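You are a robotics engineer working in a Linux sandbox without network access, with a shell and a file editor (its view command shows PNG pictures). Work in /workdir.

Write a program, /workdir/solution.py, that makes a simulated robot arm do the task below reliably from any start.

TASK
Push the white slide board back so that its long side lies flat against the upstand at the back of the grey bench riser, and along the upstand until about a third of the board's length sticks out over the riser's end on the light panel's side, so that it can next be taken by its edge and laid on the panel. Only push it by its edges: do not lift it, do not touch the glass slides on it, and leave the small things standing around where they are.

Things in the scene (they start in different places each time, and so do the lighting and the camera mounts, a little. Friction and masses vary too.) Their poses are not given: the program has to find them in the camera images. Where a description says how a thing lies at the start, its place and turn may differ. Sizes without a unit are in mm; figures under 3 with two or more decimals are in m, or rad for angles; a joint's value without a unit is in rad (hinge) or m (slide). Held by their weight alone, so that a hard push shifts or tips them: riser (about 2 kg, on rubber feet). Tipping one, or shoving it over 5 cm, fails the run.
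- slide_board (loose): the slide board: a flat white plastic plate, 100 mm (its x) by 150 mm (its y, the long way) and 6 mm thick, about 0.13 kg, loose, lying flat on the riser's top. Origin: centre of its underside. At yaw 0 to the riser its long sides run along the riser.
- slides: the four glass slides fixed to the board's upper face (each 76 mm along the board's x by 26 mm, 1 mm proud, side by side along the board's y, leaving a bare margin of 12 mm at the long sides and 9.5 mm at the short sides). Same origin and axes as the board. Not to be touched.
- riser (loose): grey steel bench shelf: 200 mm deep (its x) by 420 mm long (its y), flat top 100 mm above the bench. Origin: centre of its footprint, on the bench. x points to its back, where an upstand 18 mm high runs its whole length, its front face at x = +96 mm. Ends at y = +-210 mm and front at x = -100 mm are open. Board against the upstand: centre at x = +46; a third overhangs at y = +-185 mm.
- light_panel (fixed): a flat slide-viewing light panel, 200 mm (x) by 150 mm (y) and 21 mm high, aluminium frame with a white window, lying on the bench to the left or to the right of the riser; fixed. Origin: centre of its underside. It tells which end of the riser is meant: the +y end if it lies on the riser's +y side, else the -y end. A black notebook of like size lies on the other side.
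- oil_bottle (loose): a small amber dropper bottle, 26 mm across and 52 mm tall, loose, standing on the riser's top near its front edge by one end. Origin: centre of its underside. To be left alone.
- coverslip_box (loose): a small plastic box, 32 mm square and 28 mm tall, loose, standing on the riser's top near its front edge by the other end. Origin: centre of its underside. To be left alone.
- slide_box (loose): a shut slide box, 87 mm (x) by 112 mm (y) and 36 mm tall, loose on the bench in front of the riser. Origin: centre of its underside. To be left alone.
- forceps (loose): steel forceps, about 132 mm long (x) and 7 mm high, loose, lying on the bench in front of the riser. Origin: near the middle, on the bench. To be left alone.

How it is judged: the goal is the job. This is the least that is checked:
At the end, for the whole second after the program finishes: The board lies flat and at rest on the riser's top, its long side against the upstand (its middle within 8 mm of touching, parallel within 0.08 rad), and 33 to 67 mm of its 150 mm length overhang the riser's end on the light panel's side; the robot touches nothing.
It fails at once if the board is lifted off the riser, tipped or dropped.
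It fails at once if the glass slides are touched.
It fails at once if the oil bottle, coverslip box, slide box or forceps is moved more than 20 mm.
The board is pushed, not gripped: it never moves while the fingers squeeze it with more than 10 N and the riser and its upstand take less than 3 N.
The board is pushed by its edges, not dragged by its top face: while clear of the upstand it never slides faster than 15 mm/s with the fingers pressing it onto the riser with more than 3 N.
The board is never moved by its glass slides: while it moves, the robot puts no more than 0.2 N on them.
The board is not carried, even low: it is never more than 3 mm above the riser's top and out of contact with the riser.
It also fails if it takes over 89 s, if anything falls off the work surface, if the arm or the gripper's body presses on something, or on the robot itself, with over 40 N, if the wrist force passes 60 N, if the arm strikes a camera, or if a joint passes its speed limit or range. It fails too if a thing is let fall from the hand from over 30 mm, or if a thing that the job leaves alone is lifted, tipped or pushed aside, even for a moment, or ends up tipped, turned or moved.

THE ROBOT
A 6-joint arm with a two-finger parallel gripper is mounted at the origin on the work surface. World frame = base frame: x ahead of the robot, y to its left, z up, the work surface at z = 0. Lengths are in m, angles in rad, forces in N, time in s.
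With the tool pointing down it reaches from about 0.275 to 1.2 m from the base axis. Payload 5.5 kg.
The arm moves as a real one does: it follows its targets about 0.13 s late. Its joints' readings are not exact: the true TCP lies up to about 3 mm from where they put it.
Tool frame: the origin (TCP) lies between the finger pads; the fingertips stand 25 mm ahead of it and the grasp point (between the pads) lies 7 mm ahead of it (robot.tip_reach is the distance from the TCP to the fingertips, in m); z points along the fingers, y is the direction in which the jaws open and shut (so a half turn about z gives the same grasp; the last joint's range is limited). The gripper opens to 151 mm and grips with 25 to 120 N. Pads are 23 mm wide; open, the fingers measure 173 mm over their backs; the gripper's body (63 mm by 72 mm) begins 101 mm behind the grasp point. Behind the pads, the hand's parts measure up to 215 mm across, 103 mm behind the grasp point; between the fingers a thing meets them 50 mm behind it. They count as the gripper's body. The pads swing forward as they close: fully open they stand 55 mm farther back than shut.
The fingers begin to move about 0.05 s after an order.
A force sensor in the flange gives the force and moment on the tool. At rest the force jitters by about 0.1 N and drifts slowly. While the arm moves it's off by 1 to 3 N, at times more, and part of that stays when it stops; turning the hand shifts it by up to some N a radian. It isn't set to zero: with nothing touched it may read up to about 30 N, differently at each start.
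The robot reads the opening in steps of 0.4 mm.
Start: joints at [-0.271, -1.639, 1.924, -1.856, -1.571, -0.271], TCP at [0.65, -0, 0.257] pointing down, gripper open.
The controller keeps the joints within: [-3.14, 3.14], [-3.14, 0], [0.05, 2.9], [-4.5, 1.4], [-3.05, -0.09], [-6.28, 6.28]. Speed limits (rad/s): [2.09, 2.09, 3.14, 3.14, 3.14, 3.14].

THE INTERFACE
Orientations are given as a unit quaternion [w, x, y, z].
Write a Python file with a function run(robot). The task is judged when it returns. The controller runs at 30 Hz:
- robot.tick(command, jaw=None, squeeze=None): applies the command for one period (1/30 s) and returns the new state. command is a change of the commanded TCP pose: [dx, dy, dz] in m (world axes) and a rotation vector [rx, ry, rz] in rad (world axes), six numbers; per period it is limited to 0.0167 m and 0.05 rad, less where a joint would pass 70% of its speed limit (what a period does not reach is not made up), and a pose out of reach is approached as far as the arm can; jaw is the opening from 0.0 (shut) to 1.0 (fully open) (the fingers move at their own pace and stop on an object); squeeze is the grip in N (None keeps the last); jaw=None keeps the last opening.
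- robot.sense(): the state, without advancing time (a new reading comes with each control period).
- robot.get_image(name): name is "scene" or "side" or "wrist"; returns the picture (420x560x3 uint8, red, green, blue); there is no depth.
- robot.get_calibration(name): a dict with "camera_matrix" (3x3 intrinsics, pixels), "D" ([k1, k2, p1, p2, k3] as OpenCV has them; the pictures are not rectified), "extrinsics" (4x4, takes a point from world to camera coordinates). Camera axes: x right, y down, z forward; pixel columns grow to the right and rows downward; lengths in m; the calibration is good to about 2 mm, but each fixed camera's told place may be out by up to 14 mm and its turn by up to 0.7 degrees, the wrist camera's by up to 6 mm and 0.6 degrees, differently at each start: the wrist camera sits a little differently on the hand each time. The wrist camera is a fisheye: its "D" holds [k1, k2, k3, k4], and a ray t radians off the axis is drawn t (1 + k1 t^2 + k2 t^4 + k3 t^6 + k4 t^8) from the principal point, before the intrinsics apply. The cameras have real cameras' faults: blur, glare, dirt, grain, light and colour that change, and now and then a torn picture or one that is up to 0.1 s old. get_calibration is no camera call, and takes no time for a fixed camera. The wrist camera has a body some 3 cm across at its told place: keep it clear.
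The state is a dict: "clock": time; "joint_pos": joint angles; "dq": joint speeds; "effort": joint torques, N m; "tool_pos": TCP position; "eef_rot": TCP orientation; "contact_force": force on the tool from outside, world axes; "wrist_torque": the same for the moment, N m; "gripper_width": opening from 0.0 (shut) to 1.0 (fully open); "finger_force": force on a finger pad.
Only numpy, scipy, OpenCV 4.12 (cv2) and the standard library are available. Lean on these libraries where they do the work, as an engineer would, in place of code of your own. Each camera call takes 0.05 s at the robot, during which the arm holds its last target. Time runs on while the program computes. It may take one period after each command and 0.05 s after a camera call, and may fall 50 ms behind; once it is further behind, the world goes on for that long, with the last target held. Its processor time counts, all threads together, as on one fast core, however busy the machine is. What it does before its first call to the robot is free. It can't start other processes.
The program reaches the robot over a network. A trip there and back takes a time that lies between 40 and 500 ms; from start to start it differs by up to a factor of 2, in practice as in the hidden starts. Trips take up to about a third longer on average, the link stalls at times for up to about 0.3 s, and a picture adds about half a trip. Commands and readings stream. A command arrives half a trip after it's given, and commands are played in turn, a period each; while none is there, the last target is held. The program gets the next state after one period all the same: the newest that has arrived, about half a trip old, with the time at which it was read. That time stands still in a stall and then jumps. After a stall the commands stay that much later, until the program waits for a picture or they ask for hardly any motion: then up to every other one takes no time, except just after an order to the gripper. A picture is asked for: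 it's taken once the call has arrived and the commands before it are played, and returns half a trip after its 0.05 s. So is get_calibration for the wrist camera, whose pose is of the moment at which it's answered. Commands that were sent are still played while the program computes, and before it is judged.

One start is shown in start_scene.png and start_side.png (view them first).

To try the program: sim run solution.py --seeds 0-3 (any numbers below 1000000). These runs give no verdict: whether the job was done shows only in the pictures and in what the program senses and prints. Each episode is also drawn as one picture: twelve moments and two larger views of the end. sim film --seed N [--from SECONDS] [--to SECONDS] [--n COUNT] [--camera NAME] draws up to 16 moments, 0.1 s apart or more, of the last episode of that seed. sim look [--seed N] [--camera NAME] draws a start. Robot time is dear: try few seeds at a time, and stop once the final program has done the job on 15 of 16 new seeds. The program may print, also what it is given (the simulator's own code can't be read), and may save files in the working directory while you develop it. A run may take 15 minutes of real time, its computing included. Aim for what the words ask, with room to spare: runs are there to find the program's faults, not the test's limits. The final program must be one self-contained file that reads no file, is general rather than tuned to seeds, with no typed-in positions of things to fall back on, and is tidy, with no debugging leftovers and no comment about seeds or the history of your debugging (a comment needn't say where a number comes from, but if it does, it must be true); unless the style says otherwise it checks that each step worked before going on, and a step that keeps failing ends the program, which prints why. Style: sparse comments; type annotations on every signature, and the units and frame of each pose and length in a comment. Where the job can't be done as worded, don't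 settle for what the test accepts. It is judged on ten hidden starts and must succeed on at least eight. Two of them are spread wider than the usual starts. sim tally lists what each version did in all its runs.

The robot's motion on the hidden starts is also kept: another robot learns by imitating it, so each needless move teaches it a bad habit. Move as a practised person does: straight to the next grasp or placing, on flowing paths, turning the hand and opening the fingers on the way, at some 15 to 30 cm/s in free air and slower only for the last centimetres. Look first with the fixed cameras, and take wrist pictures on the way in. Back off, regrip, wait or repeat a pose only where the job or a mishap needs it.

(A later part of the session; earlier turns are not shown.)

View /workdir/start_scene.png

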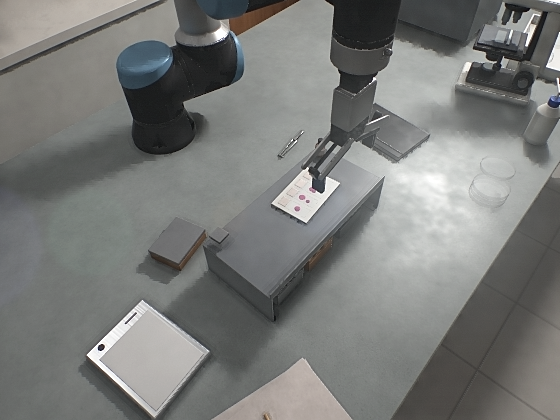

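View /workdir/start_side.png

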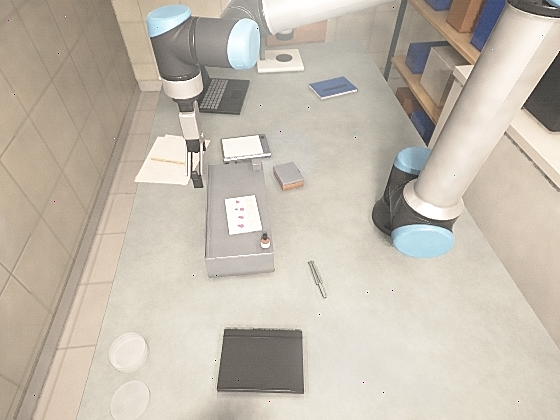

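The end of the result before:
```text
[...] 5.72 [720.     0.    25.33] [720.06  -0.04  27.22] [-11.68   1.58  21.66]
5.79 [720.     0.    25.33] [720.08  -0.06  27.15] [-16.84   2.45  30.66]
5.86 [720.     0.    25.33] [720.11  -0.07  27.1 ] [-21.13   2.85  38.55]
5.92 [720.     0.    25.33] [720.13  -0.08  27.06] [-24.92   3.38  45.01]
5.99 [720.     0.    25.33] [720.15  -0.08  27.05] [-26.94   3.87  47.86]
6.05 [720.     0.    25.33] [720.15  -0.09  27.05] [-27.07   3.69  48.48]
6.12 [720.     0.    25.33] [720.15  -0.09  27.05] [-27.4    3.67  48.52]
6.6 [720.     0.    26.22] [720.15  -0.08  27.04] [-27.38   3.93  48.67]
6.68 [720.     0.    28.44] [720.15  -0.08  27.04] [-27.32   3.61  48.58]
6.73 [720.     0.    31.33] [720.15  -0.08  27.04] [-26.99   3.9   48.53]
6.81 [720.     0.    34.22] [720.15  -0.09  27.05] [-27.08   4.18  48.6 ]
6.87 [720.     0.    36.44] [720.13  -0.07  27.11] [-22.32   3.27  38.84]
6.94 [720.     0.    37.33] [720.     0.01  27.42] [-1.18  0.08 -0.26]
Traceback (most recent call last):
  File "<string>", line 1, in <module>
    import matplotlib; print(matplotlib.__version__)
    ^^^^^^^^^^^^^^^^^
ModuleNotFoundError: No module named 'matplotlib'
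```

```bash
cd /workdir; cat > t2.py <<'E'
import pickle,cv2,numpy as np,sys
def und(im,cal):
    K=cal['camera_matrix'];D=cal['D']
    if len(D)==4:
        K2=K.copy();K2[:2,2]+=(120,90)
        m=cv2.fisheye.initUndistortRectifyMap(K,D,np.eye(3),K2,(800,600),cv2.CV_32FC1)
    else:
        K2=K;m=cv2.initUndistortRectifyMap(K,D,None,K,(560,420),cv2.CV_32FC1)
    return cv2.remap(im,*m,cv2.INTER_CUBIC),K2@cal['extrinsics'][:3]
rows=[]
for s in map(int,sys.argv[1:]):
    d=pickle.load(open(f'data/s{s}.pkl','rb'));row=[]
    for n in ('side','scene','wrist'):
        im,P=und(d[n],d[n+'_cal'])
        A=np.array([[0,-.001,.70],[-.001,0,.3],[0,0,.1],[0,0,1]])
        row.append(cv2.warpPerspective(im,P@A,(600,360),flags=cv2.INTER_CUBIC|cv2.WARP_INVERSE_MAP))
    rows.append(np.hstack(row))
cv2.imwrite('pics/t.png',np.vstack(rows)[...,::-1])
E
python3 t2.py 1 4 7 17
```

View /workdir/pics/t.png

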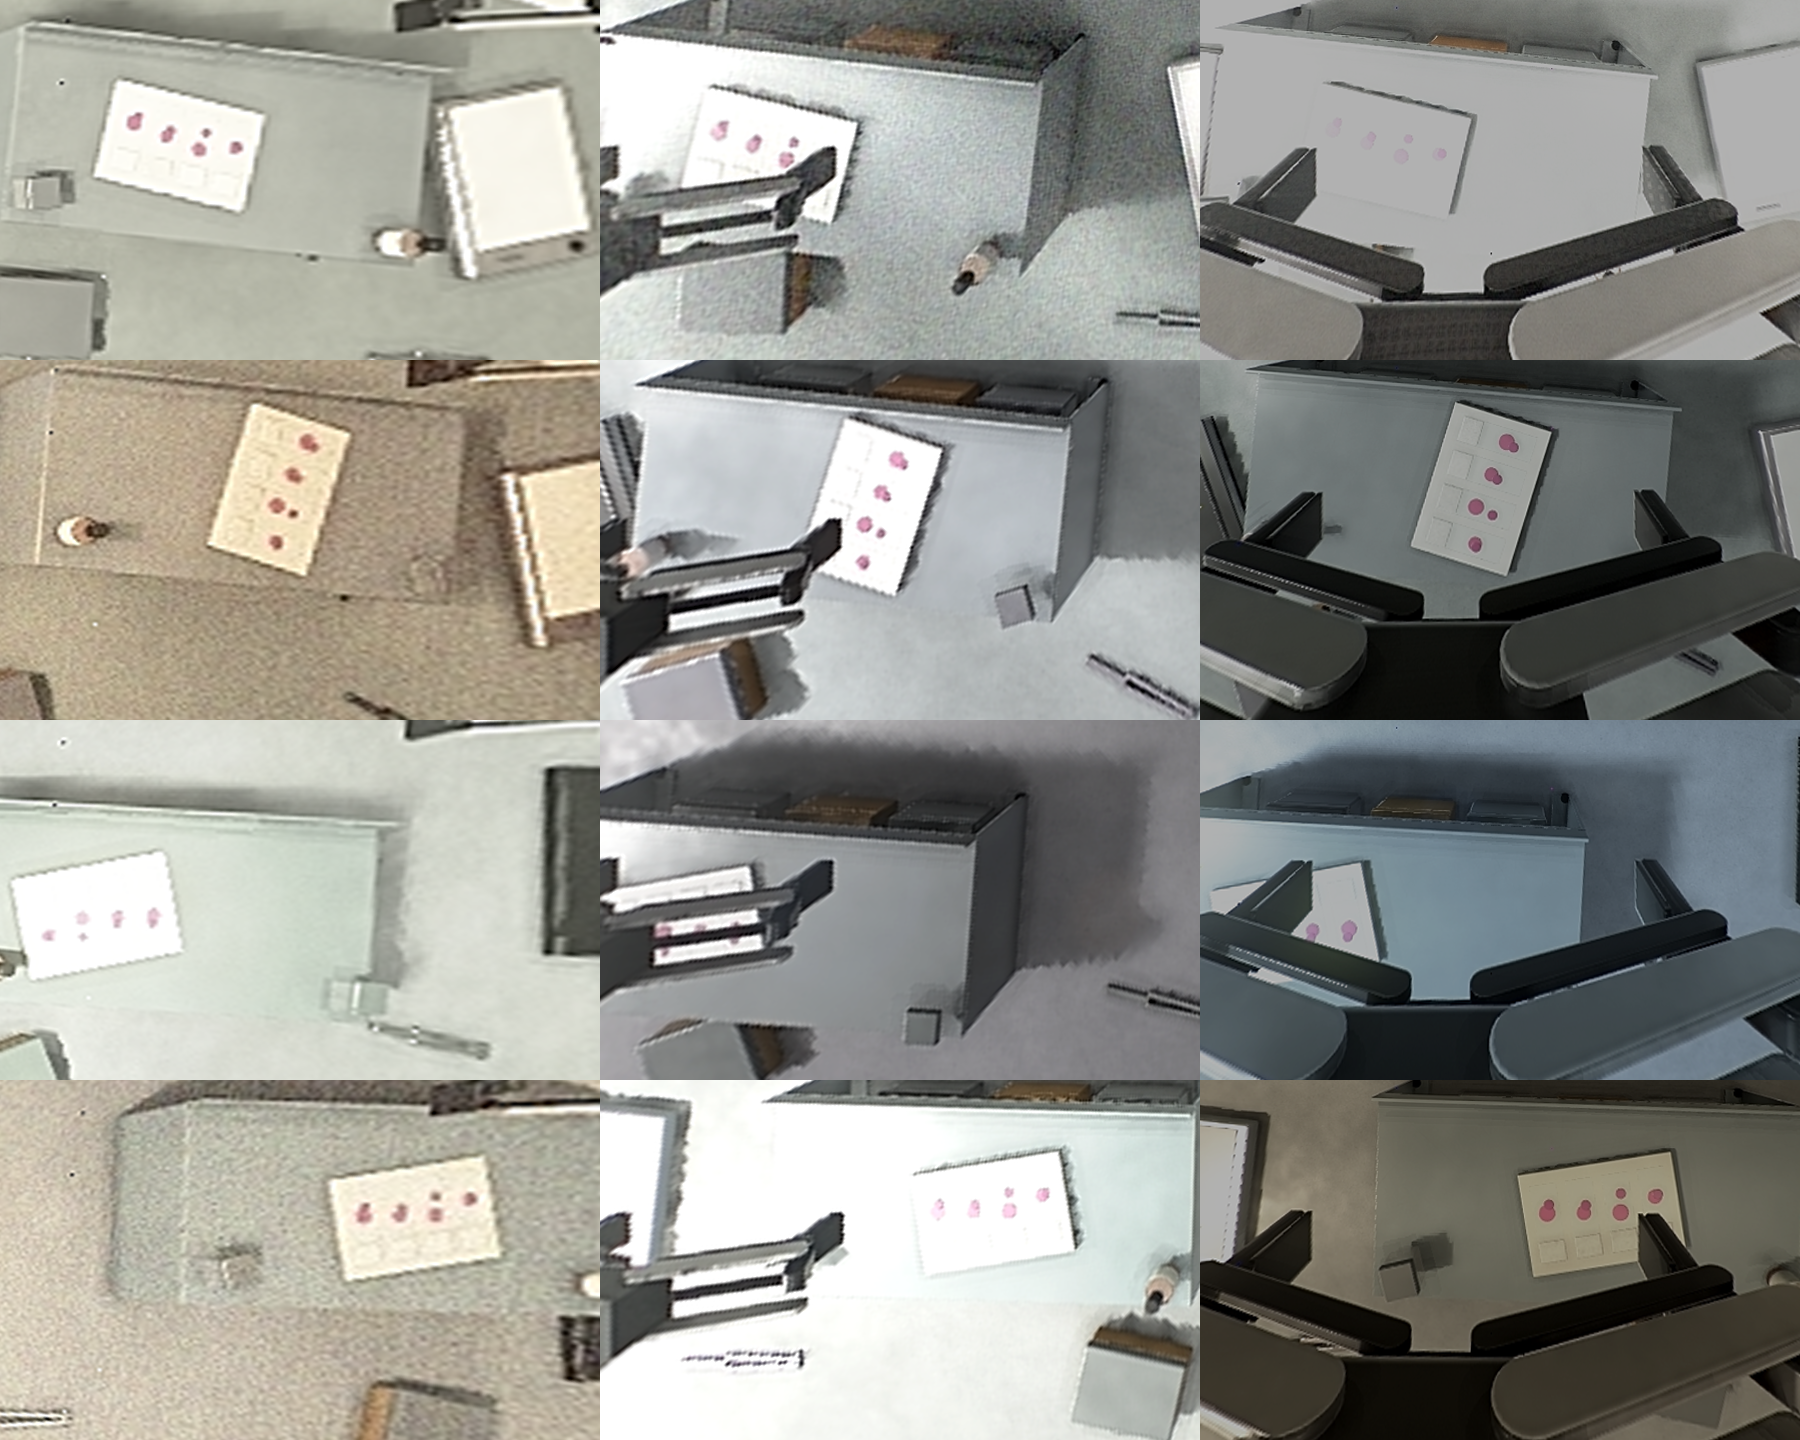

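```bash
cd /workdir; cat > t3.py <<'E'
import pickle,cv2,numpy as np,sys
def crop(s,n,x,y,w,h,k,g=1.):
    d=pickle.load(open(f'data/s{s}.pkl','rb'))
    return cv2.convertScaleAbs(cv2.resize(d[n][y:y+h,x:x+w,::-1],None,fx=k,fy=k,interpolation=cv2.INTER_CUBIC),alpha=g)
a=np.hstack([crop(3,'wrist',320,185,120,80,5,1.5),crop(8,'wrist',260,140,120,80,5,1.5),crop(13,'wrist',380,80,120,80,5,1.5)])
b=np.hstack([crop(3,'wrist',40,190,120,80,5,1.5),crop(14,'wrist',290,170,120,80,5,1.5),crop(16,'wrist',80,110,120,80,5,1.5)])
c=np.hstack([crop(13,'wrist',35,235,120,80,5,2),crop(13,'wrist',360,235,120,80,5,2),crop(4,'scene',235,235,120,80,5,1.2)])
L,p=pickle.load(open('exp1.pkl','rb'))
e=np.hstack([cv2.convertScaleAbs(cv2.resize(p[i][1][120:400,50:470,::-1],(600,400),interpolation=cv2.INTER_CUBIC),alpha=1.6) for i in (1,2,3)])
cv2.imwrite('pics/t.png',np.vstack([a,b,c,e]))
E
python3 t3.py
```

View /workdir/pics/t.png

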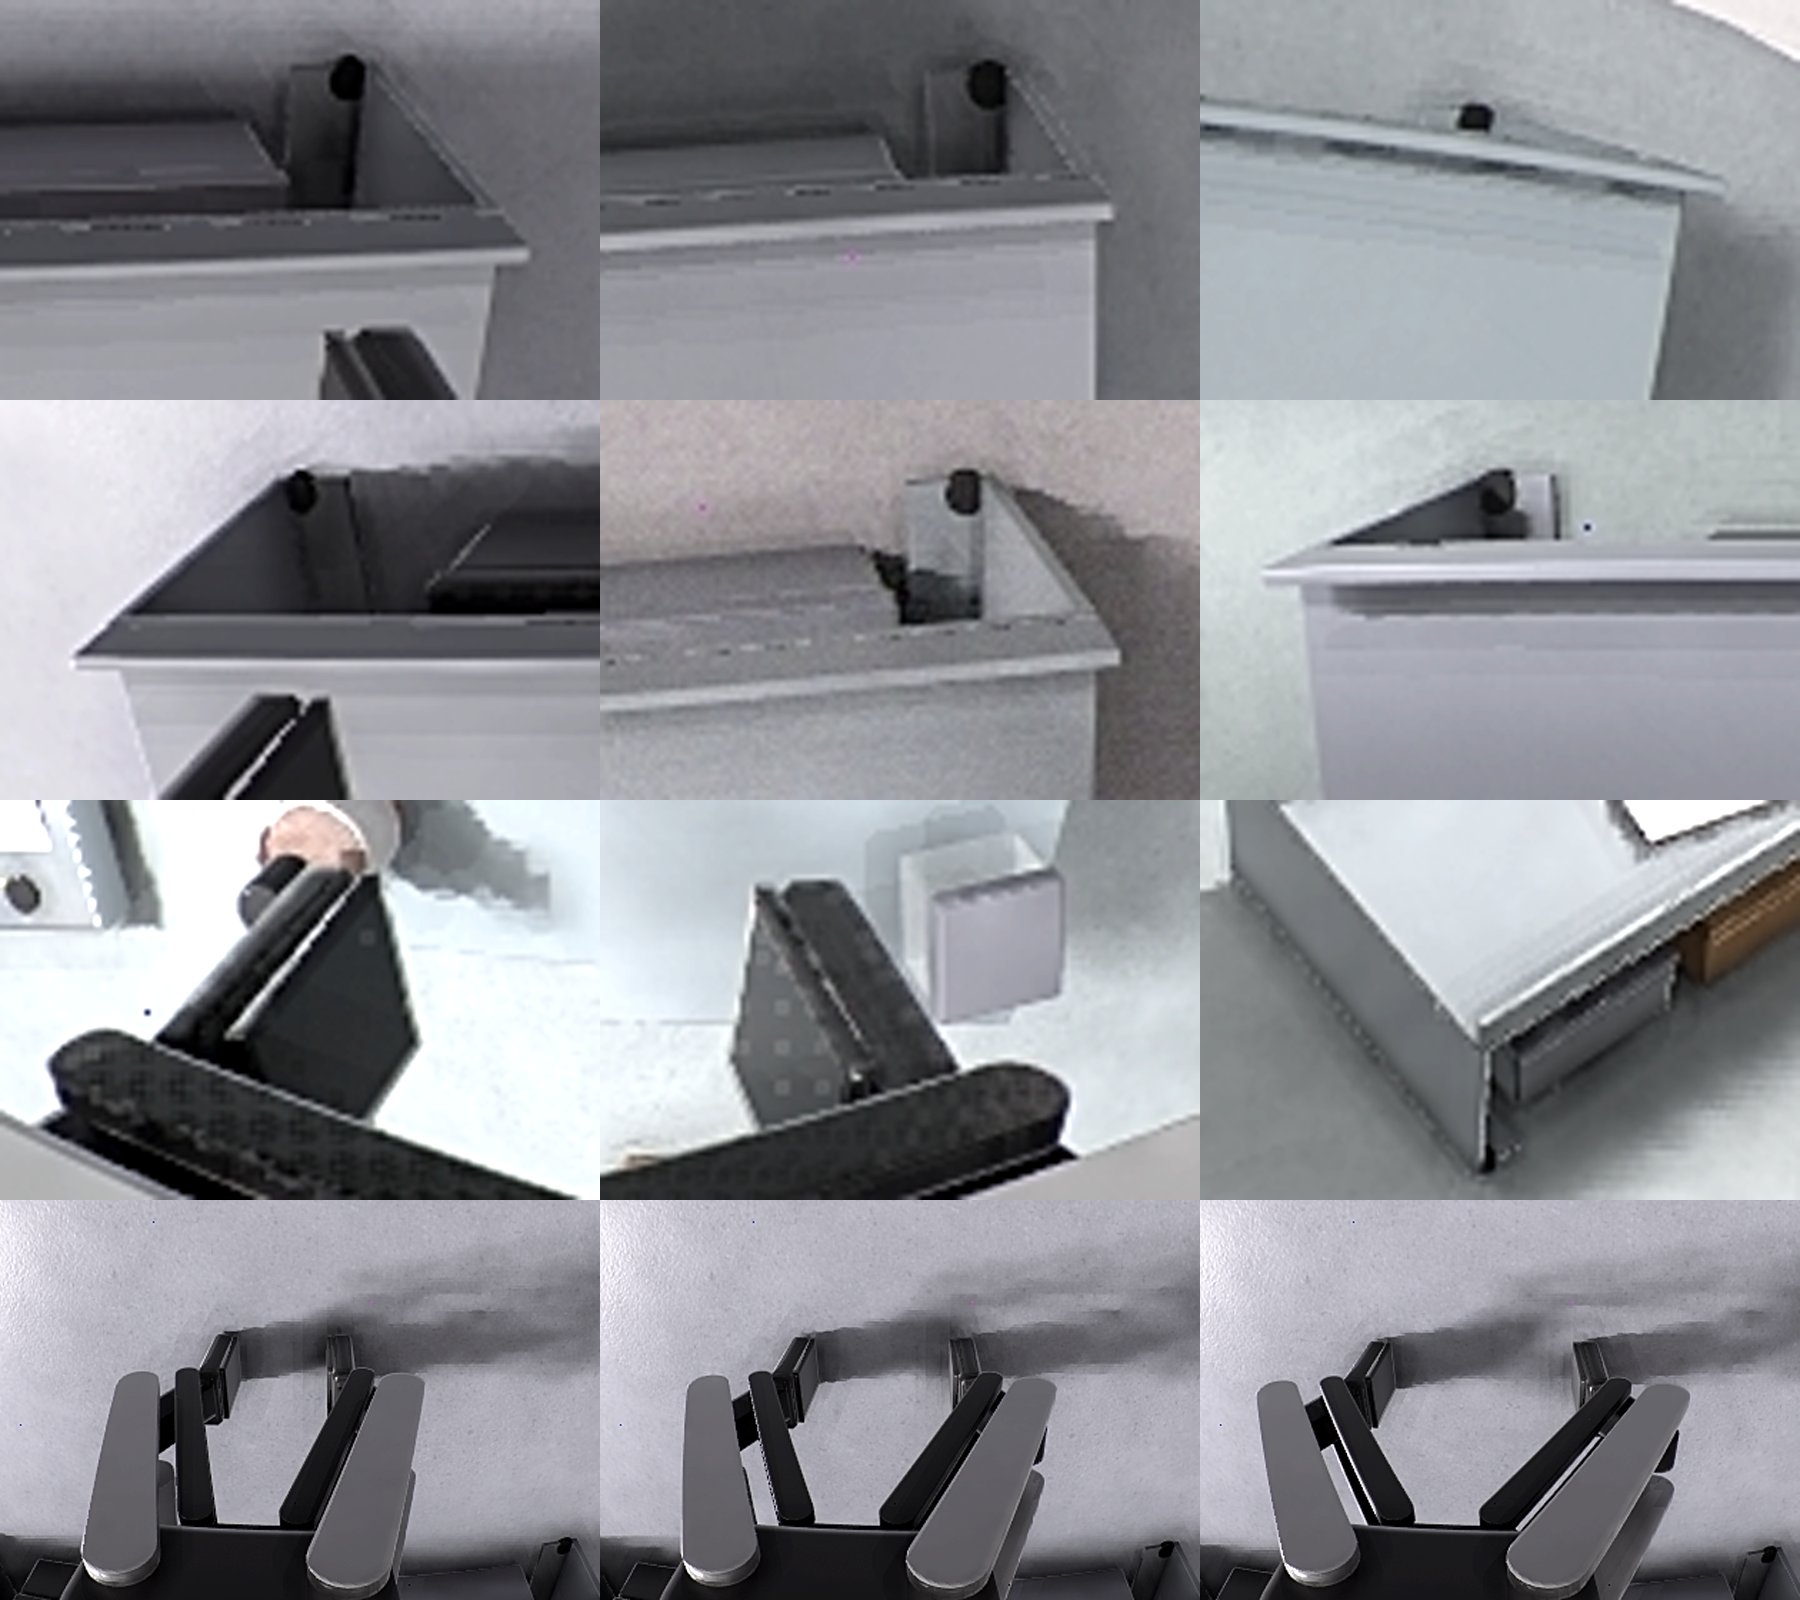

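```bash
cd /workdir; cat > vis.py <<'E'
from __future__ import annotations

from dataclasses import dataclass
from typing import Any

import cv2
import numpy as np
from numpy.lib.stride_tricks import sliding_window_view
from scipy import ndimage, optimize
from scipy.spatial.transform import Rotation

cv2.setNumThreads(1)
Array = np.ndarray

# Lengths are in m, angles in rad. A planar pose is (x, y, yaw); a frame is a 4x4 transform.
TOP = 0.100
RISER_HALF = np.array([0.100, 0.210])
WALL_X, WALL_TOP = 0.096, 0.118
BOARD_HALF = np.array([0.050, 0.075])
BOARD_TOP = 0.106
FULL_OPENING, PAD_HALF, FINGER_THICK, LINK, TIP_REACH = 0.151, 0.0115, 0.011, 0.0793, 0.025

RISER, HEIGHT, BOARD = slice(0, 3), 3, slice(4, 7)
CAMERA = {"wrist": slice(7, 13), "side": slice(13, 19), "scene": slice(19, 25)}
GRID = 0.003


class Failure(Exception):
    pass


def frame(pose: Array, z: float = 0.0) -> Array:
    c, s = np.cos(pose[2]), np.sin(pose[2])
    return np.array([[c, -s, 0, pose[0]], [s, c, 0, pose[1]], [0, 0, 1, z], [0, 0, 0, 1.0]])


def project(matrix: Array, points: Array) -> Array:
    h = points @ matrix[:, :3].T + matrix[:, 3]
    return h[..., :2] / h[..., 2:]


def tool_frame(state: dict[str, Any]) -> Array:
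    tool = np.eye(4)
    tool[:3, :3] = Rotation.from_quat(np.roll(state["eef_rot"], -1)).as_matrix()
    tool[:3, 3] = state["tool_pos"]
    return tool


def tip_depth(opening: float) -> float:
    return TIP_REACH - LINK + float(np.sqrt(LINK**2 - (opening / 2) ** 2))


def corners(x: tuple, y: tuple, z: tuple) -> Array:
    return np.array([[a, b, c] for a in x for b in y for c in z])


@dataclass
class Edge:
    start: tuple
    end: tuple
    across: tuple
    signed: bool = False
    facing: tuple | None = None
    sigma: float = 1.0

    def points(self, spacing: float) -> Array:
        a, b = np.array(self.start), np.array(self.end)
        return np.linspace(a, b, max(1, round(np.linalg.norm(b - a) / spacing)) + 1)

    def seen_from(self, eye: Array) -> bool:
        return self.facing is None or (eye - self.start) @ self.facing > 0.02


def board_edges() -> list[Edge]:
    x, y = BOARD_HALF
    edges = []
    for s in (-1, 1):
        edges.append(Edge((s * x, -y + .004, BOARD_TOP), (s * x, y - .004, BOARD_TOP), (-s, 0, 0), True))
        edges.append(Edge((-x + .004, s * y, BOARD_TOP), (x - .004, s * y, BOARD_TOP), (0, -s, 0), True))
    return edges


def riser_edges() -> list[Edge]:
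    x, y = RISER_HALF
    edges = [
        Edge((x, -y, WALL_TOP), (x, y, WALL_TOP), (-1, 0, 0), True),
        Edge((WALL_X, -y, WALL_TOP), (WALL_X, y, WALL_TOP), (1, 0, 0), True, sigma=1.5),
        Edge((-x, -y, TOP), (-x, y, TOP), (1, 0, 0)),
    ]
    for s in (-1, 1):
        edges.append(Edge((-x, s * y, TOP), (WALL_X - .01, s * y, TOP), (0, 1, 0)))
        edges.append(Edge((-x, s * y, .003), (x, s * y, .003), (0, 1, 0), facing=(0, s, 0), sigma=3))
        edges.append(Edge((x, s * y, .01), (x, s * y, WALL_TOP), (0, 1, 0), facing=(1, 0, 0), sigma=3))
    return edges


def finger_edges(opening: float) -> list[Edge]:
    p, z = PAD_HALF, tip_depth(opening)
    edges = []
    for s in (-1, 1):
        y = s * opening / 2
        edges.append(Edge((p, y + s * .0035, z), (p, y + s * .008, z), (0, 0, 1), True, sigma=.7))
        edges.append(Edge((-p + .002, y, z), (p - .002, y, z), (0, -s, 0), True, sigma=.7))
        edges.append(Edge((-p, y, z - .002), (-p, y, z - .018), (0, -s, 0), True, sigma=.7))
        edges.append(Edge((p, y + s * .010, z - .004), (p, y + s * .010, z - .022), (0, s, 0), True, sigma=.7))
    return edges


def hand_parts(opening: float) -> list[Array]:
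    w, z = opening / 2, tip_depth(opening)
    parts = [corners((-.032, .032), (-.037, .037), (-.090, -.14))]
    for s in (-1, 1):
        parts.append(corners((-.013, .013), (s * (w - .001), s * (w + .013)), (z + .001, z - .04)))
        knuckle = corners((-.019, .019), (s * (w + .002), s * (w + .034)), (z - .034, z - .052))
        parts.append(np.vstack([knuckle, corners((-.019, .019), (s * .003, s * .034), (-.088, -.11))]))
    return parts


class View:
    def __init__(self, name: str, image: Array, calibration: dict[str, Array], state: dict[str, Any]) -> None:
        self.name, self.told = name, calibration["extrinsics"]
        self.tool, self.opening = tool_frame(state), state["gripper_width"] * FULL_OPENING
        matrix, distortion = calibration["camera_matrix"], calibration["D"]
        self.matrix, size = matrix.copy(), image.shape[1::-1]
        if name == "wrist":
            self.matrix[:2, 2] += (120, 90)
            maps = cv2.fisheye.initUndistortRectifyMap(
                matrix, distortion, np.eye(3), self.matrix, (size[0] + 240, size[1] + 180), cv2.CV_32FC1)
        else:
            maps = cv2.initUndistortRectifyMap(matrix, distortion, None, matrix, size, cv2.CV_32FC1)
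        self.colour = cv2.remap(image, *maps, cv2.INTER_CUBIC).astype(np.float32)
        self.grey = self.colour.mean(axis=2)
        self.inside = cv2.erode(cv2.remap(np.ones(image.shape[:2], np.uint8), *maps, cv2.INTER_NEAREST), np.ones((5, 5)))

    def extrinsics(self, x: Array) -> Array:
        error, fix = x[CAMERA[self.name]], np.eye(4)
        fix[:3, :3], fix[:3, 3] = cv2.Rodrigues(error[:3])[0], error[3:]
        return fix @ self.told

    def body_frame(self, x: Array, body: str) -> Array:
        if body == "hand":
            return self.tool
        if body == "world":
            return np.eye(4)
        riser = frame(x[RISER], x[HEIGHT])
        return riser @ frame(x[BOARD]) if body == "board" else riser

    def projection(self, x: Array, body: str) -> Array:
        return self.matrix @ (self.extrinsics(x) @ self.body_frame(x, body))[:3]

    def eye(self, x: Array, body: str) -> Array:
        return np.linalg.inv(self.extrinsics(x) @ self.body_frame(x, body))[:3, 3]

    def clear(self, x: Array, margin: int, blocks: tuple = ()) -> Array:
        hidden = np.zeros_like(self.inside)
        for body, part in [("hand", p) for p in hand_parts(self.opening)] + list(blocks):
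            pixels = np.round(project(self.projection(x, body), part)).astype(np.int32)
            cv2.fillConvexPoly(hidden, cv2.convexHull(pixels), 1)
        return (self.inside > cv2.dilate(hidden, np.ones((2 * margin + 1,) * 2))).astype(np.float32)


def top_view(image: Array, projection: Array, z: float, half: Array, step: float = GRID) -> Array:
    plane = np.array([[0, step, -half[0] * step], [step, 0, -half[1] * step], [0, 0, z], [0, 0, 1]])
    size = (2 * int(half[1]) + 1, 2 * int(half[0]) + 1)
    return cv2.warpPerspective(image, projection @ plane, size, flags=cv2.INTER_LINEAR | cv2.WARP_INVERSE_MAP)


def sweep(view: View, x: Array, base: Array, edges: list[Edge], reach: tuple, yaws: Array) -> Array:
    projection = view.projection(x, "world") @ base
    eye = np.linalg.inv(view.extrinsics(x) @ base)[:3, 3]
    edges = [e for e in edges if e.start[2] == e.end[2] and e.seen_from(eye)]
    steps = np.round(np.array(reach) / GRID).astype(int)
    rim = int(max(np.hypot(*p[:2]) for e in edges for p in (e.start, e.end)) / GRID) + 2
    smooth = cv2.GaussianBlur(view.grey, (0, 0), 1.3 if view.name == "wrist" else 0.6)
    clear = view.clear(x, 4)
    fields = {}
    for z in {e.start[2] for e in edges}:
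        plane = top_view(smooth, projection, z, steps + rim)
        gy, gx = cv2.Sobel(plane, -1, 1, 0, scale=1 / 8), cv2.Sobel(plane, -1, 0, 1, scale=1 / 8)
        scale = top_view(clear, projection, z, steps + rim) / (cv2.blur(np.hypot(gx, gy), (3, 3)) + 2.0)
        fields[z] = gx * scale, gy * scale
    scores = np.zeros((len(yaws), *(2 * steps + 1)), np.float32)
    for edge in edges:
        points = edge.points(0.012)[:, :2]
        gx, gy = fields[edge.start[2]]
        for score, yaw in zip(scores, yaws):
            turn = frame((0, 0, yaw))[:2, :2]
            nx, ny = (turn @ edge.across[:2]).tolist()
            i, j = (np.round(points @ turn.T / GRID).astype(int) + rim).T
            total = sliding_window_view(nx * gx + ny * gy, score.shape)[i, j].sum(axis=0)
            score += (total if edge.signed else np.abs(total)) / np.sqrt(len(points) * edge.sigma)
    return scores


def peak(scores: Array) -> Array:
    return np.array(np.unravel_index(np.argmax(scores), scores.shape))


def pinkness(view: View) -> Array:
    spot = np.log(cv2.GaussianBlur(view.colour, (0, 0), 1.0) + 20)
    spot -= cv2.blur(spot, (31, 31))
    red, green, blue = cv2.split(spot)
    return np.clip(np.minimum(red - green, 3 * (blue - green)) - 0.04, 0, 0.1)


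@dataclass
class Sightings:
    view: View
    body: str
    points: Array
    pixels: Array
    normals: Array
    sigmas: Array
    edge: Array
    expected: int

    def errors(self, x: Array) -> Array:
        offsets = project(self.view.projection(x, self.body), self.points) - self.pixels
        return (offsets * self.normals).sum(axis=1) / self.sigmas


def sight(view: View, x: Array, body: str, reach: float, clear: Array) -> Sightings:
    edges = {"riser": riser_edges(), "board": board_edges(), "hand": finger_edges(view.opening)}[body]
    eye, projection = view.eye(x, body), view.projection(x, body)
    pieces = [(a, b, e.across, e.signed, e.sigma, k) for k, e in enumerate(edges) if e.seen_from(eye)
              for p in [e.points(0.025 if view.name == "wrist" else 0.045)] for a, b in zip(p, p[1:])]
    starts, ends, across, signed, sigmas, ids = map(np.array, zip(*pieces))
    points = (starts + ends) / 2
    a, b, middles = (project(projection, p) for p in (starts, ends, points))
    normals = (b - a)[:, ::-1] * (1, -1) / np.linalg.norm(b - a, axis=1)[:, None]
    normals *= np.sign(((project(projection, points + 1e-3 * across) - middles) * normals).sum(axis=1))[:, None]
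    offsets = np.arange(-reach - 1.5, reach + 1.6, 0.5)
    strips = np.linspace(a, b, 20, axis=1)[:, :, None] + offsets[:, None] * normals[:, None, None]
    maps = strips.reshape(-1, len(offsets), 2).astype(np.float32)
    grey, seen = (cv2.remap(im, maps, None, cv2.INTER_LINEAR).reshape(strips.shape[:3]) for im in (view.grey, clear))
    slopes = ndimage.gaussian_filter1d(grey, 1.4, axis=2, order=1, mode="nearest") * 2
    slope = slopes.mean(axis=1)
    slope = np.where(signed[:, None], slope, np.abs(slope))
    crest = (slope[:, 1:-1] > slope[:, :-2]) & (slope[:, 1:-1] >= slope[:, 2:])
    merit = crest * np.sqrt(np.maximum(slope[:, 1:-1], 0)) * np.exp(-(offsets[1:-1] / reach) ** 2)
    rows, best = np.arange(len(points)), merit.argmax(axis=1) + 1
    before, at, after = (slope[rows, best + k] for k in (-1, 0, 1))
    shift = offsets[best] + 0.25 * (after - before) / np.maximum(2 * at - before - after, 1e-6)
    noise = slopes[rows, :, best].std(axis=1) + 0.5
    visible = seen[:, :, len(offsets) // 2].min(axis=1) > 0.5
    ok = visible & (merit.max(axis=1) > 0) & (at > 0.8 * noise)
    sigmas = sigmas * np.hypot(0.5, noise / np.maximum(at, 1e-6))
    pixels = middles + shift[:, None] * normals
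    return Sightings(view, body, points[ok], pixels[ok], normals[ok], sigmas[ok], ids[ok], int(visible.sum()))


class Scene:
    def __init__(self) -> None:
        self.x = np.zeros(25)
        fixed = [0.006] * 3 + [0.007] * 3
        self.cov = np.diag(np.square([1, 1, 1, 0.0015, 1, 1, 1] + [0.005] * 3 + [0.003] * 3 + fixed * 2))

    def refine(self, views: list[View], guess: Array, reaches: tuple, bodies: tuple = ("riser", "board", "hand")) -> list[Sightings]:
        whiten, x = np.linalg.inv(np.linalg.cholesky(self.cov)), guess
        for reach in reaches:
            found = []
            for view in views:
                clear = view.clear(x, 2)
                for body in bodies:
                    if body != "hand":
                        found.append(sight(view, x, body, reach if view.name == "wrist" else max(1.5, reach / 2), clear))
                    elif view.name == "wrist":
                        found.append(sight(view, x, body, reach, view.inside.astype(np.float32)))

            def residuals(v: Array) -> Array:
                e = np.concatenate([s.errors(v) for s in found])
                return np.concatenate([np.sign(e) * np.sqrt(4 * np.log1p(e * e / 4)), whiten @ (v - self.x)])

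            fit = optimize.least_squares(residuals, x, method="lm", x_scale=0.003, ftol=1e-3, max_nfev=130)
            x = fit.x
        self.x, self.cov = x, np.linalg.inv(fit.jac.T @ fit.jac)
        return found

    def find_mount(self, view: View) -> None:
        gx, gy = (cv2.Sobel(cv2.GaussianBlur(view.grey, (0, 0), 1.2), -1, *d, scale=1 / 8) for d in ((1, 0), (0, 1)))
        scale = 1 / (cv2.blur(np.hypot(gx, gy), (5, 5)) + 2.0)
        gx, gy = gx * scale, gy * scale
        shifts = np.mgrid[-8:8.1:0.7, -8:8.1:0.7, -8:8.1:1.6].reshape(3, -1).T / 1000
        to_camera, score = view.told @ view.tool, np.zeros(len(shifts))
        projection = view.projection(self.x, "hand")
        for edge in finger_edges(view.opening):
            points = np.linspace(edge.start, edge.end, 6)
            a, b, c = project(projection, np.array([edge.start, edge.end, edge.start + 1e-3 * np.array(edge.across)]))
            normal = (b - a)[::-1] * (1, -1) / np.linalg.norm(b - a)
            normal *= np.sign(normal @ (c - a))
            moved = points @ to_camera[:3, :3].T + to_camera[:3, 3] + shifts[:, None]
            pixels = project(view.matrix @ np.eye(3, 4), moved).astype(np.float32)
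            score += sum(n * cv2.remap(g, pixels, None, cv2.INTER_LINEAR).mean(axis=1) for n, g in zip(normal, (gx, gy)))
        guess = self.x.copy()
        guess[CAMERA["wrist"]][3:] = shifts[score.argmax()]
        self.mount_guess = guess
        return guess

    def survey(self, views: list[View]) -> list[Sightings]:
        x = self.find_mount(views[0])
        centre, half = views[0].tool[:2, 3], np.array([130, 150])
        base = frame((*centre, 0))
        pink = sum(np.sqrt(np.maximum(cv2.GaussianBlur(top_view(pinkness(v) * v.clear(x, 4), v.projection(x, "world") @ base, BOARD_TOP, half), (0, 0), 12), 0)) for v in views)
        centre = centre + (peak(pink) - half) * GRID

        slack = 9
        yaws = np.arange(-np.pi / 2, np.pi / 2, 0.04)
        boards = [sweep(v, x, frame((*centre, 0)), board_edges(), (0.087, 0.087), yaws) for v in views]
        total = sum(ndimage.maximum_filter(b, (1, s, s)) for b, s in zip(boards, (5, 15, 15)))
        total = ndimage.uniform_filter(total, (1, 3, 3))[:, slack:-slack, slack:-slack]
        k, i, j = peak(total)
        centre = centre + (np.array([i, j]) - total.shape[1] // 2) * GRID
        board = np.array([*centre, yaws[k]])
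        fits = [b[k, i:i + 2 * slack + 1, j:j + 2 * slack + 1] for b in boards]

        yaws = np.arange(-0.45, 0.451, 0.015)
        risers = [sweep(v, x, frame((*centre, 0)), riser_edges(), (0.105, 0.19), yaws) for v in views]
        total, options = 0, []
        for riser, fit in zip(risers, fits):
            order = np.argsort(fit, axis=None)[::-1][:25]
            cells = np.column_stack(np.unravel_index(order, fit.shape))
            n, m = np.array(riser.shape[1:]) - 2 * slack
            options.append(cells)
            total = total + np.max([riser[:, a:a + n, b:b + m] + fit[a, b] for a, b in cells], axis=0)
        k, i, j = peak(total)
        shifts = [(cells[np.argmax([riser[k, i + a, j + b] + fit[a, b] for a, b in cells])] - slack) * GRID
                  for riser, fit, cells in zip(risers, fits, options)]
        x[RISER] = *(centre + (np.array([i, j]) - np.array(total.shape[1:]) // 2) * GRID + shifts[0]), yaws[k]
        x[BOARD] = *(np.linalg.inv(frame(x[RISER])) @ [*(board[:2] + shifts[0]), 0, 1])[:2], board[2] - yaws[k]
        for view, shift in zip(views[1:], shifts[1:]):
            x[CAMERA[view.name]][3:] = view.told[:3, :2] @ (shift - shifts[0])
        self.x[RISER], self.x[BOARD] = x[RISER], x[BOARD]
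        self.coarse = x.copy()
        return self.refine(views, x, (6, 4, 2.5))
E
cat > t4.py <<'E'
import pickle,sys,time
from vis import *
np.set_printoptions(precision=1,suppress=True,linewidth=200)
def draw(v,x,found,k=2,crop=None):
    im=cv2.resize(np.clip(v.colour[...,::-1]*(150/np.percentile(v.grey,80)),0,255).astype(np.uint8),None,fx=k,fy=k,interpolation=cv2.INTER_CUBIC)
    f=lambda p: tuple(np.round(((p+.5)*k-.5)*16).astype(int))
    for body,edges in (('riser',riser_edges()),('board',board_edges()),('hand',finger_edges(v.opening))):
        for e in edges:
            if e.seen_from(v.eye(x,body)):
                a,b=project(v.projection(x,body),np.array([e.start,e.end])); cv2.line(im,f(a),f(b),(0,200,0),1,cv2.LINE_AA,4)
    c,_=cv2.findContours(cv2.resize(v.clear(x,0),None,fx=k,fy=k).astype(np.uint8),cv2.RETR_LIST,cv2.CHAIN_APPROX_SIMPLE)
    cv2.drawContours(im,c,-1,(255,100,0),1)
    for s in found:
        if s.view is v:
            for p,e in zip(s.pixels,s.errors(x)): cv2.circle(im,f(p),32,(0,255,255) if abs(e)<2 else (0,0,255),-1,cv2.LINE_AA,4)
    if v.name=='wrist': return cv2.resize(im[100*k:500*k,80*k:720*k],(800,500),interpolation=cv2.INTER_AREA)
    c=project(v.projection(x,'riser'),np.array([0,0,.08]))*k;c=c.astype(int)
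    return cv2.getRectSubPix(im,(500,500),tuple(map(float,c)))
def load(s):
    d=pickle.load(open(f'data/s{s}.pkl','rb'))
    return [View(n,d[n],d[n+'_cal'],d['s0']) for n in ('wrist','side','scene')]
if __name__=='__main__':
  rows=[]
  for s in range(18):
    t=time.process_time()
    views=load(s); sc=Scene(); found=sc.survey(views); x=sc.x
    print(s,'%.2fs'%(time.process_time()-t),x[:7]*1e3,'mount',x[7:13]*1e3,'dc',(x-sc.coarse)[[0,1,2,4,5,6]]*1e3,'sd',np.sqrt(np.diag(sc.cov))[:7]*1e3,' '.join('%d/%d'%((abs(f.errors(x))<2).sum(),f.expected) for f in found))
    if str(s) in sys.argv: rows.append(np.hstack([draw(v,x,found) for v in views]))
  cv2.imwrite('pics/t.png',np.vstack(rows))
E
OMP_NUM_THREADS=1 python3 t4.py 1 7 13
```

View /workdir/pics/t.png

```text
0 0.64s [ 563.4   34.3  114.3   -0.4   -5.8  -19.7 1361.1] mount [-2.  -1.7 -2.9 -4.1  2.4 -1.8] dc [-2.7 -1.6 -5.7  2.7  0.4 11.8] sd [0.7 1.  2.  0.7 0.3 0.5 5.5] 44/49 12/12 7/8 31/34 10/10 31/39 7/7
1 0.61s [ 560.2   71.  -110.4    3.1   -3.4   40.3 -125.3] mount [-5.6 -7.7 -5.4  2.6  2.6 -2.7] dc [ 3.2 -0.9 -5.4  1.  -1.5 20.5] sd [0.7 1.1 1.9 0.6 0.3 0.6 5.9] 44/49 10/10 5/8 38/39 10/10 27/37 4/4
2 0.60s [ 548.     2.3  -94.3    0.6   -2.7   27.1 -177.1] mount [-2.   4.8  3.6 -0.1  3.5  0.3] dc [  0.   -0.7  10.7   0.1   0.3 -31.3] sd [0.7 1.1 1.9 0.5 0.3 0.5 5. ] 47/48 11/11 6/8 39/39 10/10 34/38 7/7
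3 0.61s [485.3  33.6  25.1  -0.9 -13.4  42.3 280. ] mount [-1.1 -0.4 -2.3 -0.3  0.3 -3.8] dc [  0.3   0.6  10.1   1.    0.1 -14.2] sd [ 1.1  1.7  1.8  1.1  0.6  1.1 10.7] 37/39 1/1 8/8 32/39 9/10 29/35 6/6
4 0.58s [ 574.8   43.1  -96.2   -0.3   -0.7  -24.1 1358.3] mount [-0.8  1.7 -6.5 -0.8 -2.4  2.4] dc [-0.2  1.1 -6.2  0.1  0.1 -0.9] sd [0.7 1.  1.9 0.6 0.3 0.5 4.9] 48/49 12/12 7/8 35/37 10/10 30/36 7/7
5 0.63s [ 535.1  -14.1  -43.7    0.2  -27.5  -14.1 -181.7] mount [ 5.7  2.8  3.9  0.6 -3.6 -0.6] dc [ -3.9   0.9   1.3   1.9  -0.7 -15.9] sd [ 0.9  1.4  3.6  0.8  0.6  0.9 13. ] 8/46 0/7 5/8 38/39 10/10 34/38 7/7
6 0.58s [523.9 -61.1 -24.5   0.6  14.8  16.1 -68.3] mount [-1.1  0.3 -3.   1.3  1.2 -5.9] dc [-0.1  1.9  5.5  0.3 -2.4 -7.5] sd [0.8 1.2 1.7 0.7 0.3 0.5 5.1] 45/47 10/10 7/8 39/39 8/10 38/40 8/8
7 0.58s [504.6 128.8 -57.9   0.9  -7.9  67.9 253.2] mount [-2.3 -3.6 -3.  -0.9  0.6 -2.4] dc [ 1.6 -3.2  2.1 -1.   2.2  4. ] sd [ 1.   1.   1.8  1.   0.6  0.8 11.3] 38/43 2/2 8/8 37/39 10/10 20/36 0/1
8 0.58s [536.2  99.4  75.4  -0.6 -13.6 -13.5 388.8] mount [-0.7 -0.6  6.  -1.7  1.7 -2.1] dc [ 0.2  0.5  0.4 -0.5  0.5 -5.4] sd [0.8 1.  1.8 0.8 0.3 0.5 5. ] 46/48 9/9 7/8 35/39 8/10 27/37 5/5
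9 0.57s [484.5  89.4  70.   -1.    2.8  50.  179.7] mount [ 3.5  4.7 -0.6  1.4  0.8 -2.9] dc [ -3.5   2.4  -5.    2.   -1.1 -14.5] sd [1.1 1.1 1.9 1.2 0.5 1.3 9.7] 40/40 3/3 7/8 37/39 10/10 26/28 3/3
10 0.59s [491.1 -89.9 -79.2  -0.4  10.7  72.6  77.3] mount [ 0.9 -0.3 -3.9 -4.4  2.6  1.7] dc [ 0.1  0.1 -4.2 -1.9 -0.6 13.1] sd [0.8 1.1 1.8 0.8 0.3 0.5 5.5] 48/51 8/8 7/8 35/39 10/10 34/40 7/7
11 0.59s [ 578.8  -73.3 -106.8    0.7   -9.1   26.5 -206.8] mount [-0.6  5.3  3.2  1.   3.9  1.8] dc [ 0.7  1.7 -1.8 -0.3  0.2 18.9] sd [0.6 0.9 1.9 0.6 0.2 0.4 4.1] 52/52 15/15 6/8 26/29 8/10 36/38 8/8
12 0.58s [ 523.9    2.9  -72.2   -0.6    7.   -16.5 -127.4] mount [-0.8  1.1  0.9 -1.3 -0.9 -6.2] dc [-0.2 -0.1  2.8 -0.3  1.   8.4] sd [0.8 1.2 1.8 0.7 0.3 0.6 5.3] 43/46 9/9 7/8 36/39 10/10 37/39 7/7
13 0.61s [ 630.2   -8.1  -54.     0.2  -11.4   40.2 -213.6] mount [12.   5.5  0.7  1.9  2.8 -4.4] dc [ -4.8   0.9   6.    0.1  -1.2 -22.8] sd [0.5 0.9 2.  0.4 0.2 0.4 3.3] 62/65 20/20 6/8 30/32 10/10 36/38 9/9
14 0.61s [490.7  70.3  92.6  -1.1 -12.9 -18.1 187.4] mount [ 0.8  2.3  0.9  0.4  2.9 -2. ] dc [-0.3 -7.7  2.6  0.7 -1.3  8.2] sd [1.1 2.4 1.9 1.3 0.5 1.  9.8] 39/42 3/3 6/8 36/39 10/10 27/32 6/6
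15 0.57s [ 506.8  -40.  -105.     0.3   -9.3  -25.  1508.5] mount [-2.3  0.  -0.5 -5.9  0.  -5.8] dc [ 0.8 -1.  -0.   0.1  0.2 14.3] sd [0.8 1.2 1.8 0.7 0.3 0.6 7.6] 45/46 5/5 7/8 38/39 10/10 36/40 10/10
16 0.60s [588.2 -38.3 -31.6   0.6  -3.3   7.7 -25.1] mount [-1.4  3.5  2.7 -1.7  3.8 -3.7] dc [-1.8  0.7 -1.6 -0.1  1.8 -4.3] sd [0.6 1.  1.9 0.5 0.2 0.4 3.6] 52/53 20/20 7/8 29/31 10/10 35/38 8/8
17 0.58s [576.5 -87.2 -26.8   1.2  -8.6 -12.2 188.2] mount [ 1.3  5.2  6.4 -2.1 -2.2 -5.9] dc [ 1.4  2.8  3.2  0.1 -2.9  9. ] sd [0.7 1.  1.8 0.7 0.2 0.5 4.8] 52/52 10/10 8/8 25/28 10/10 32/39 10/10
```

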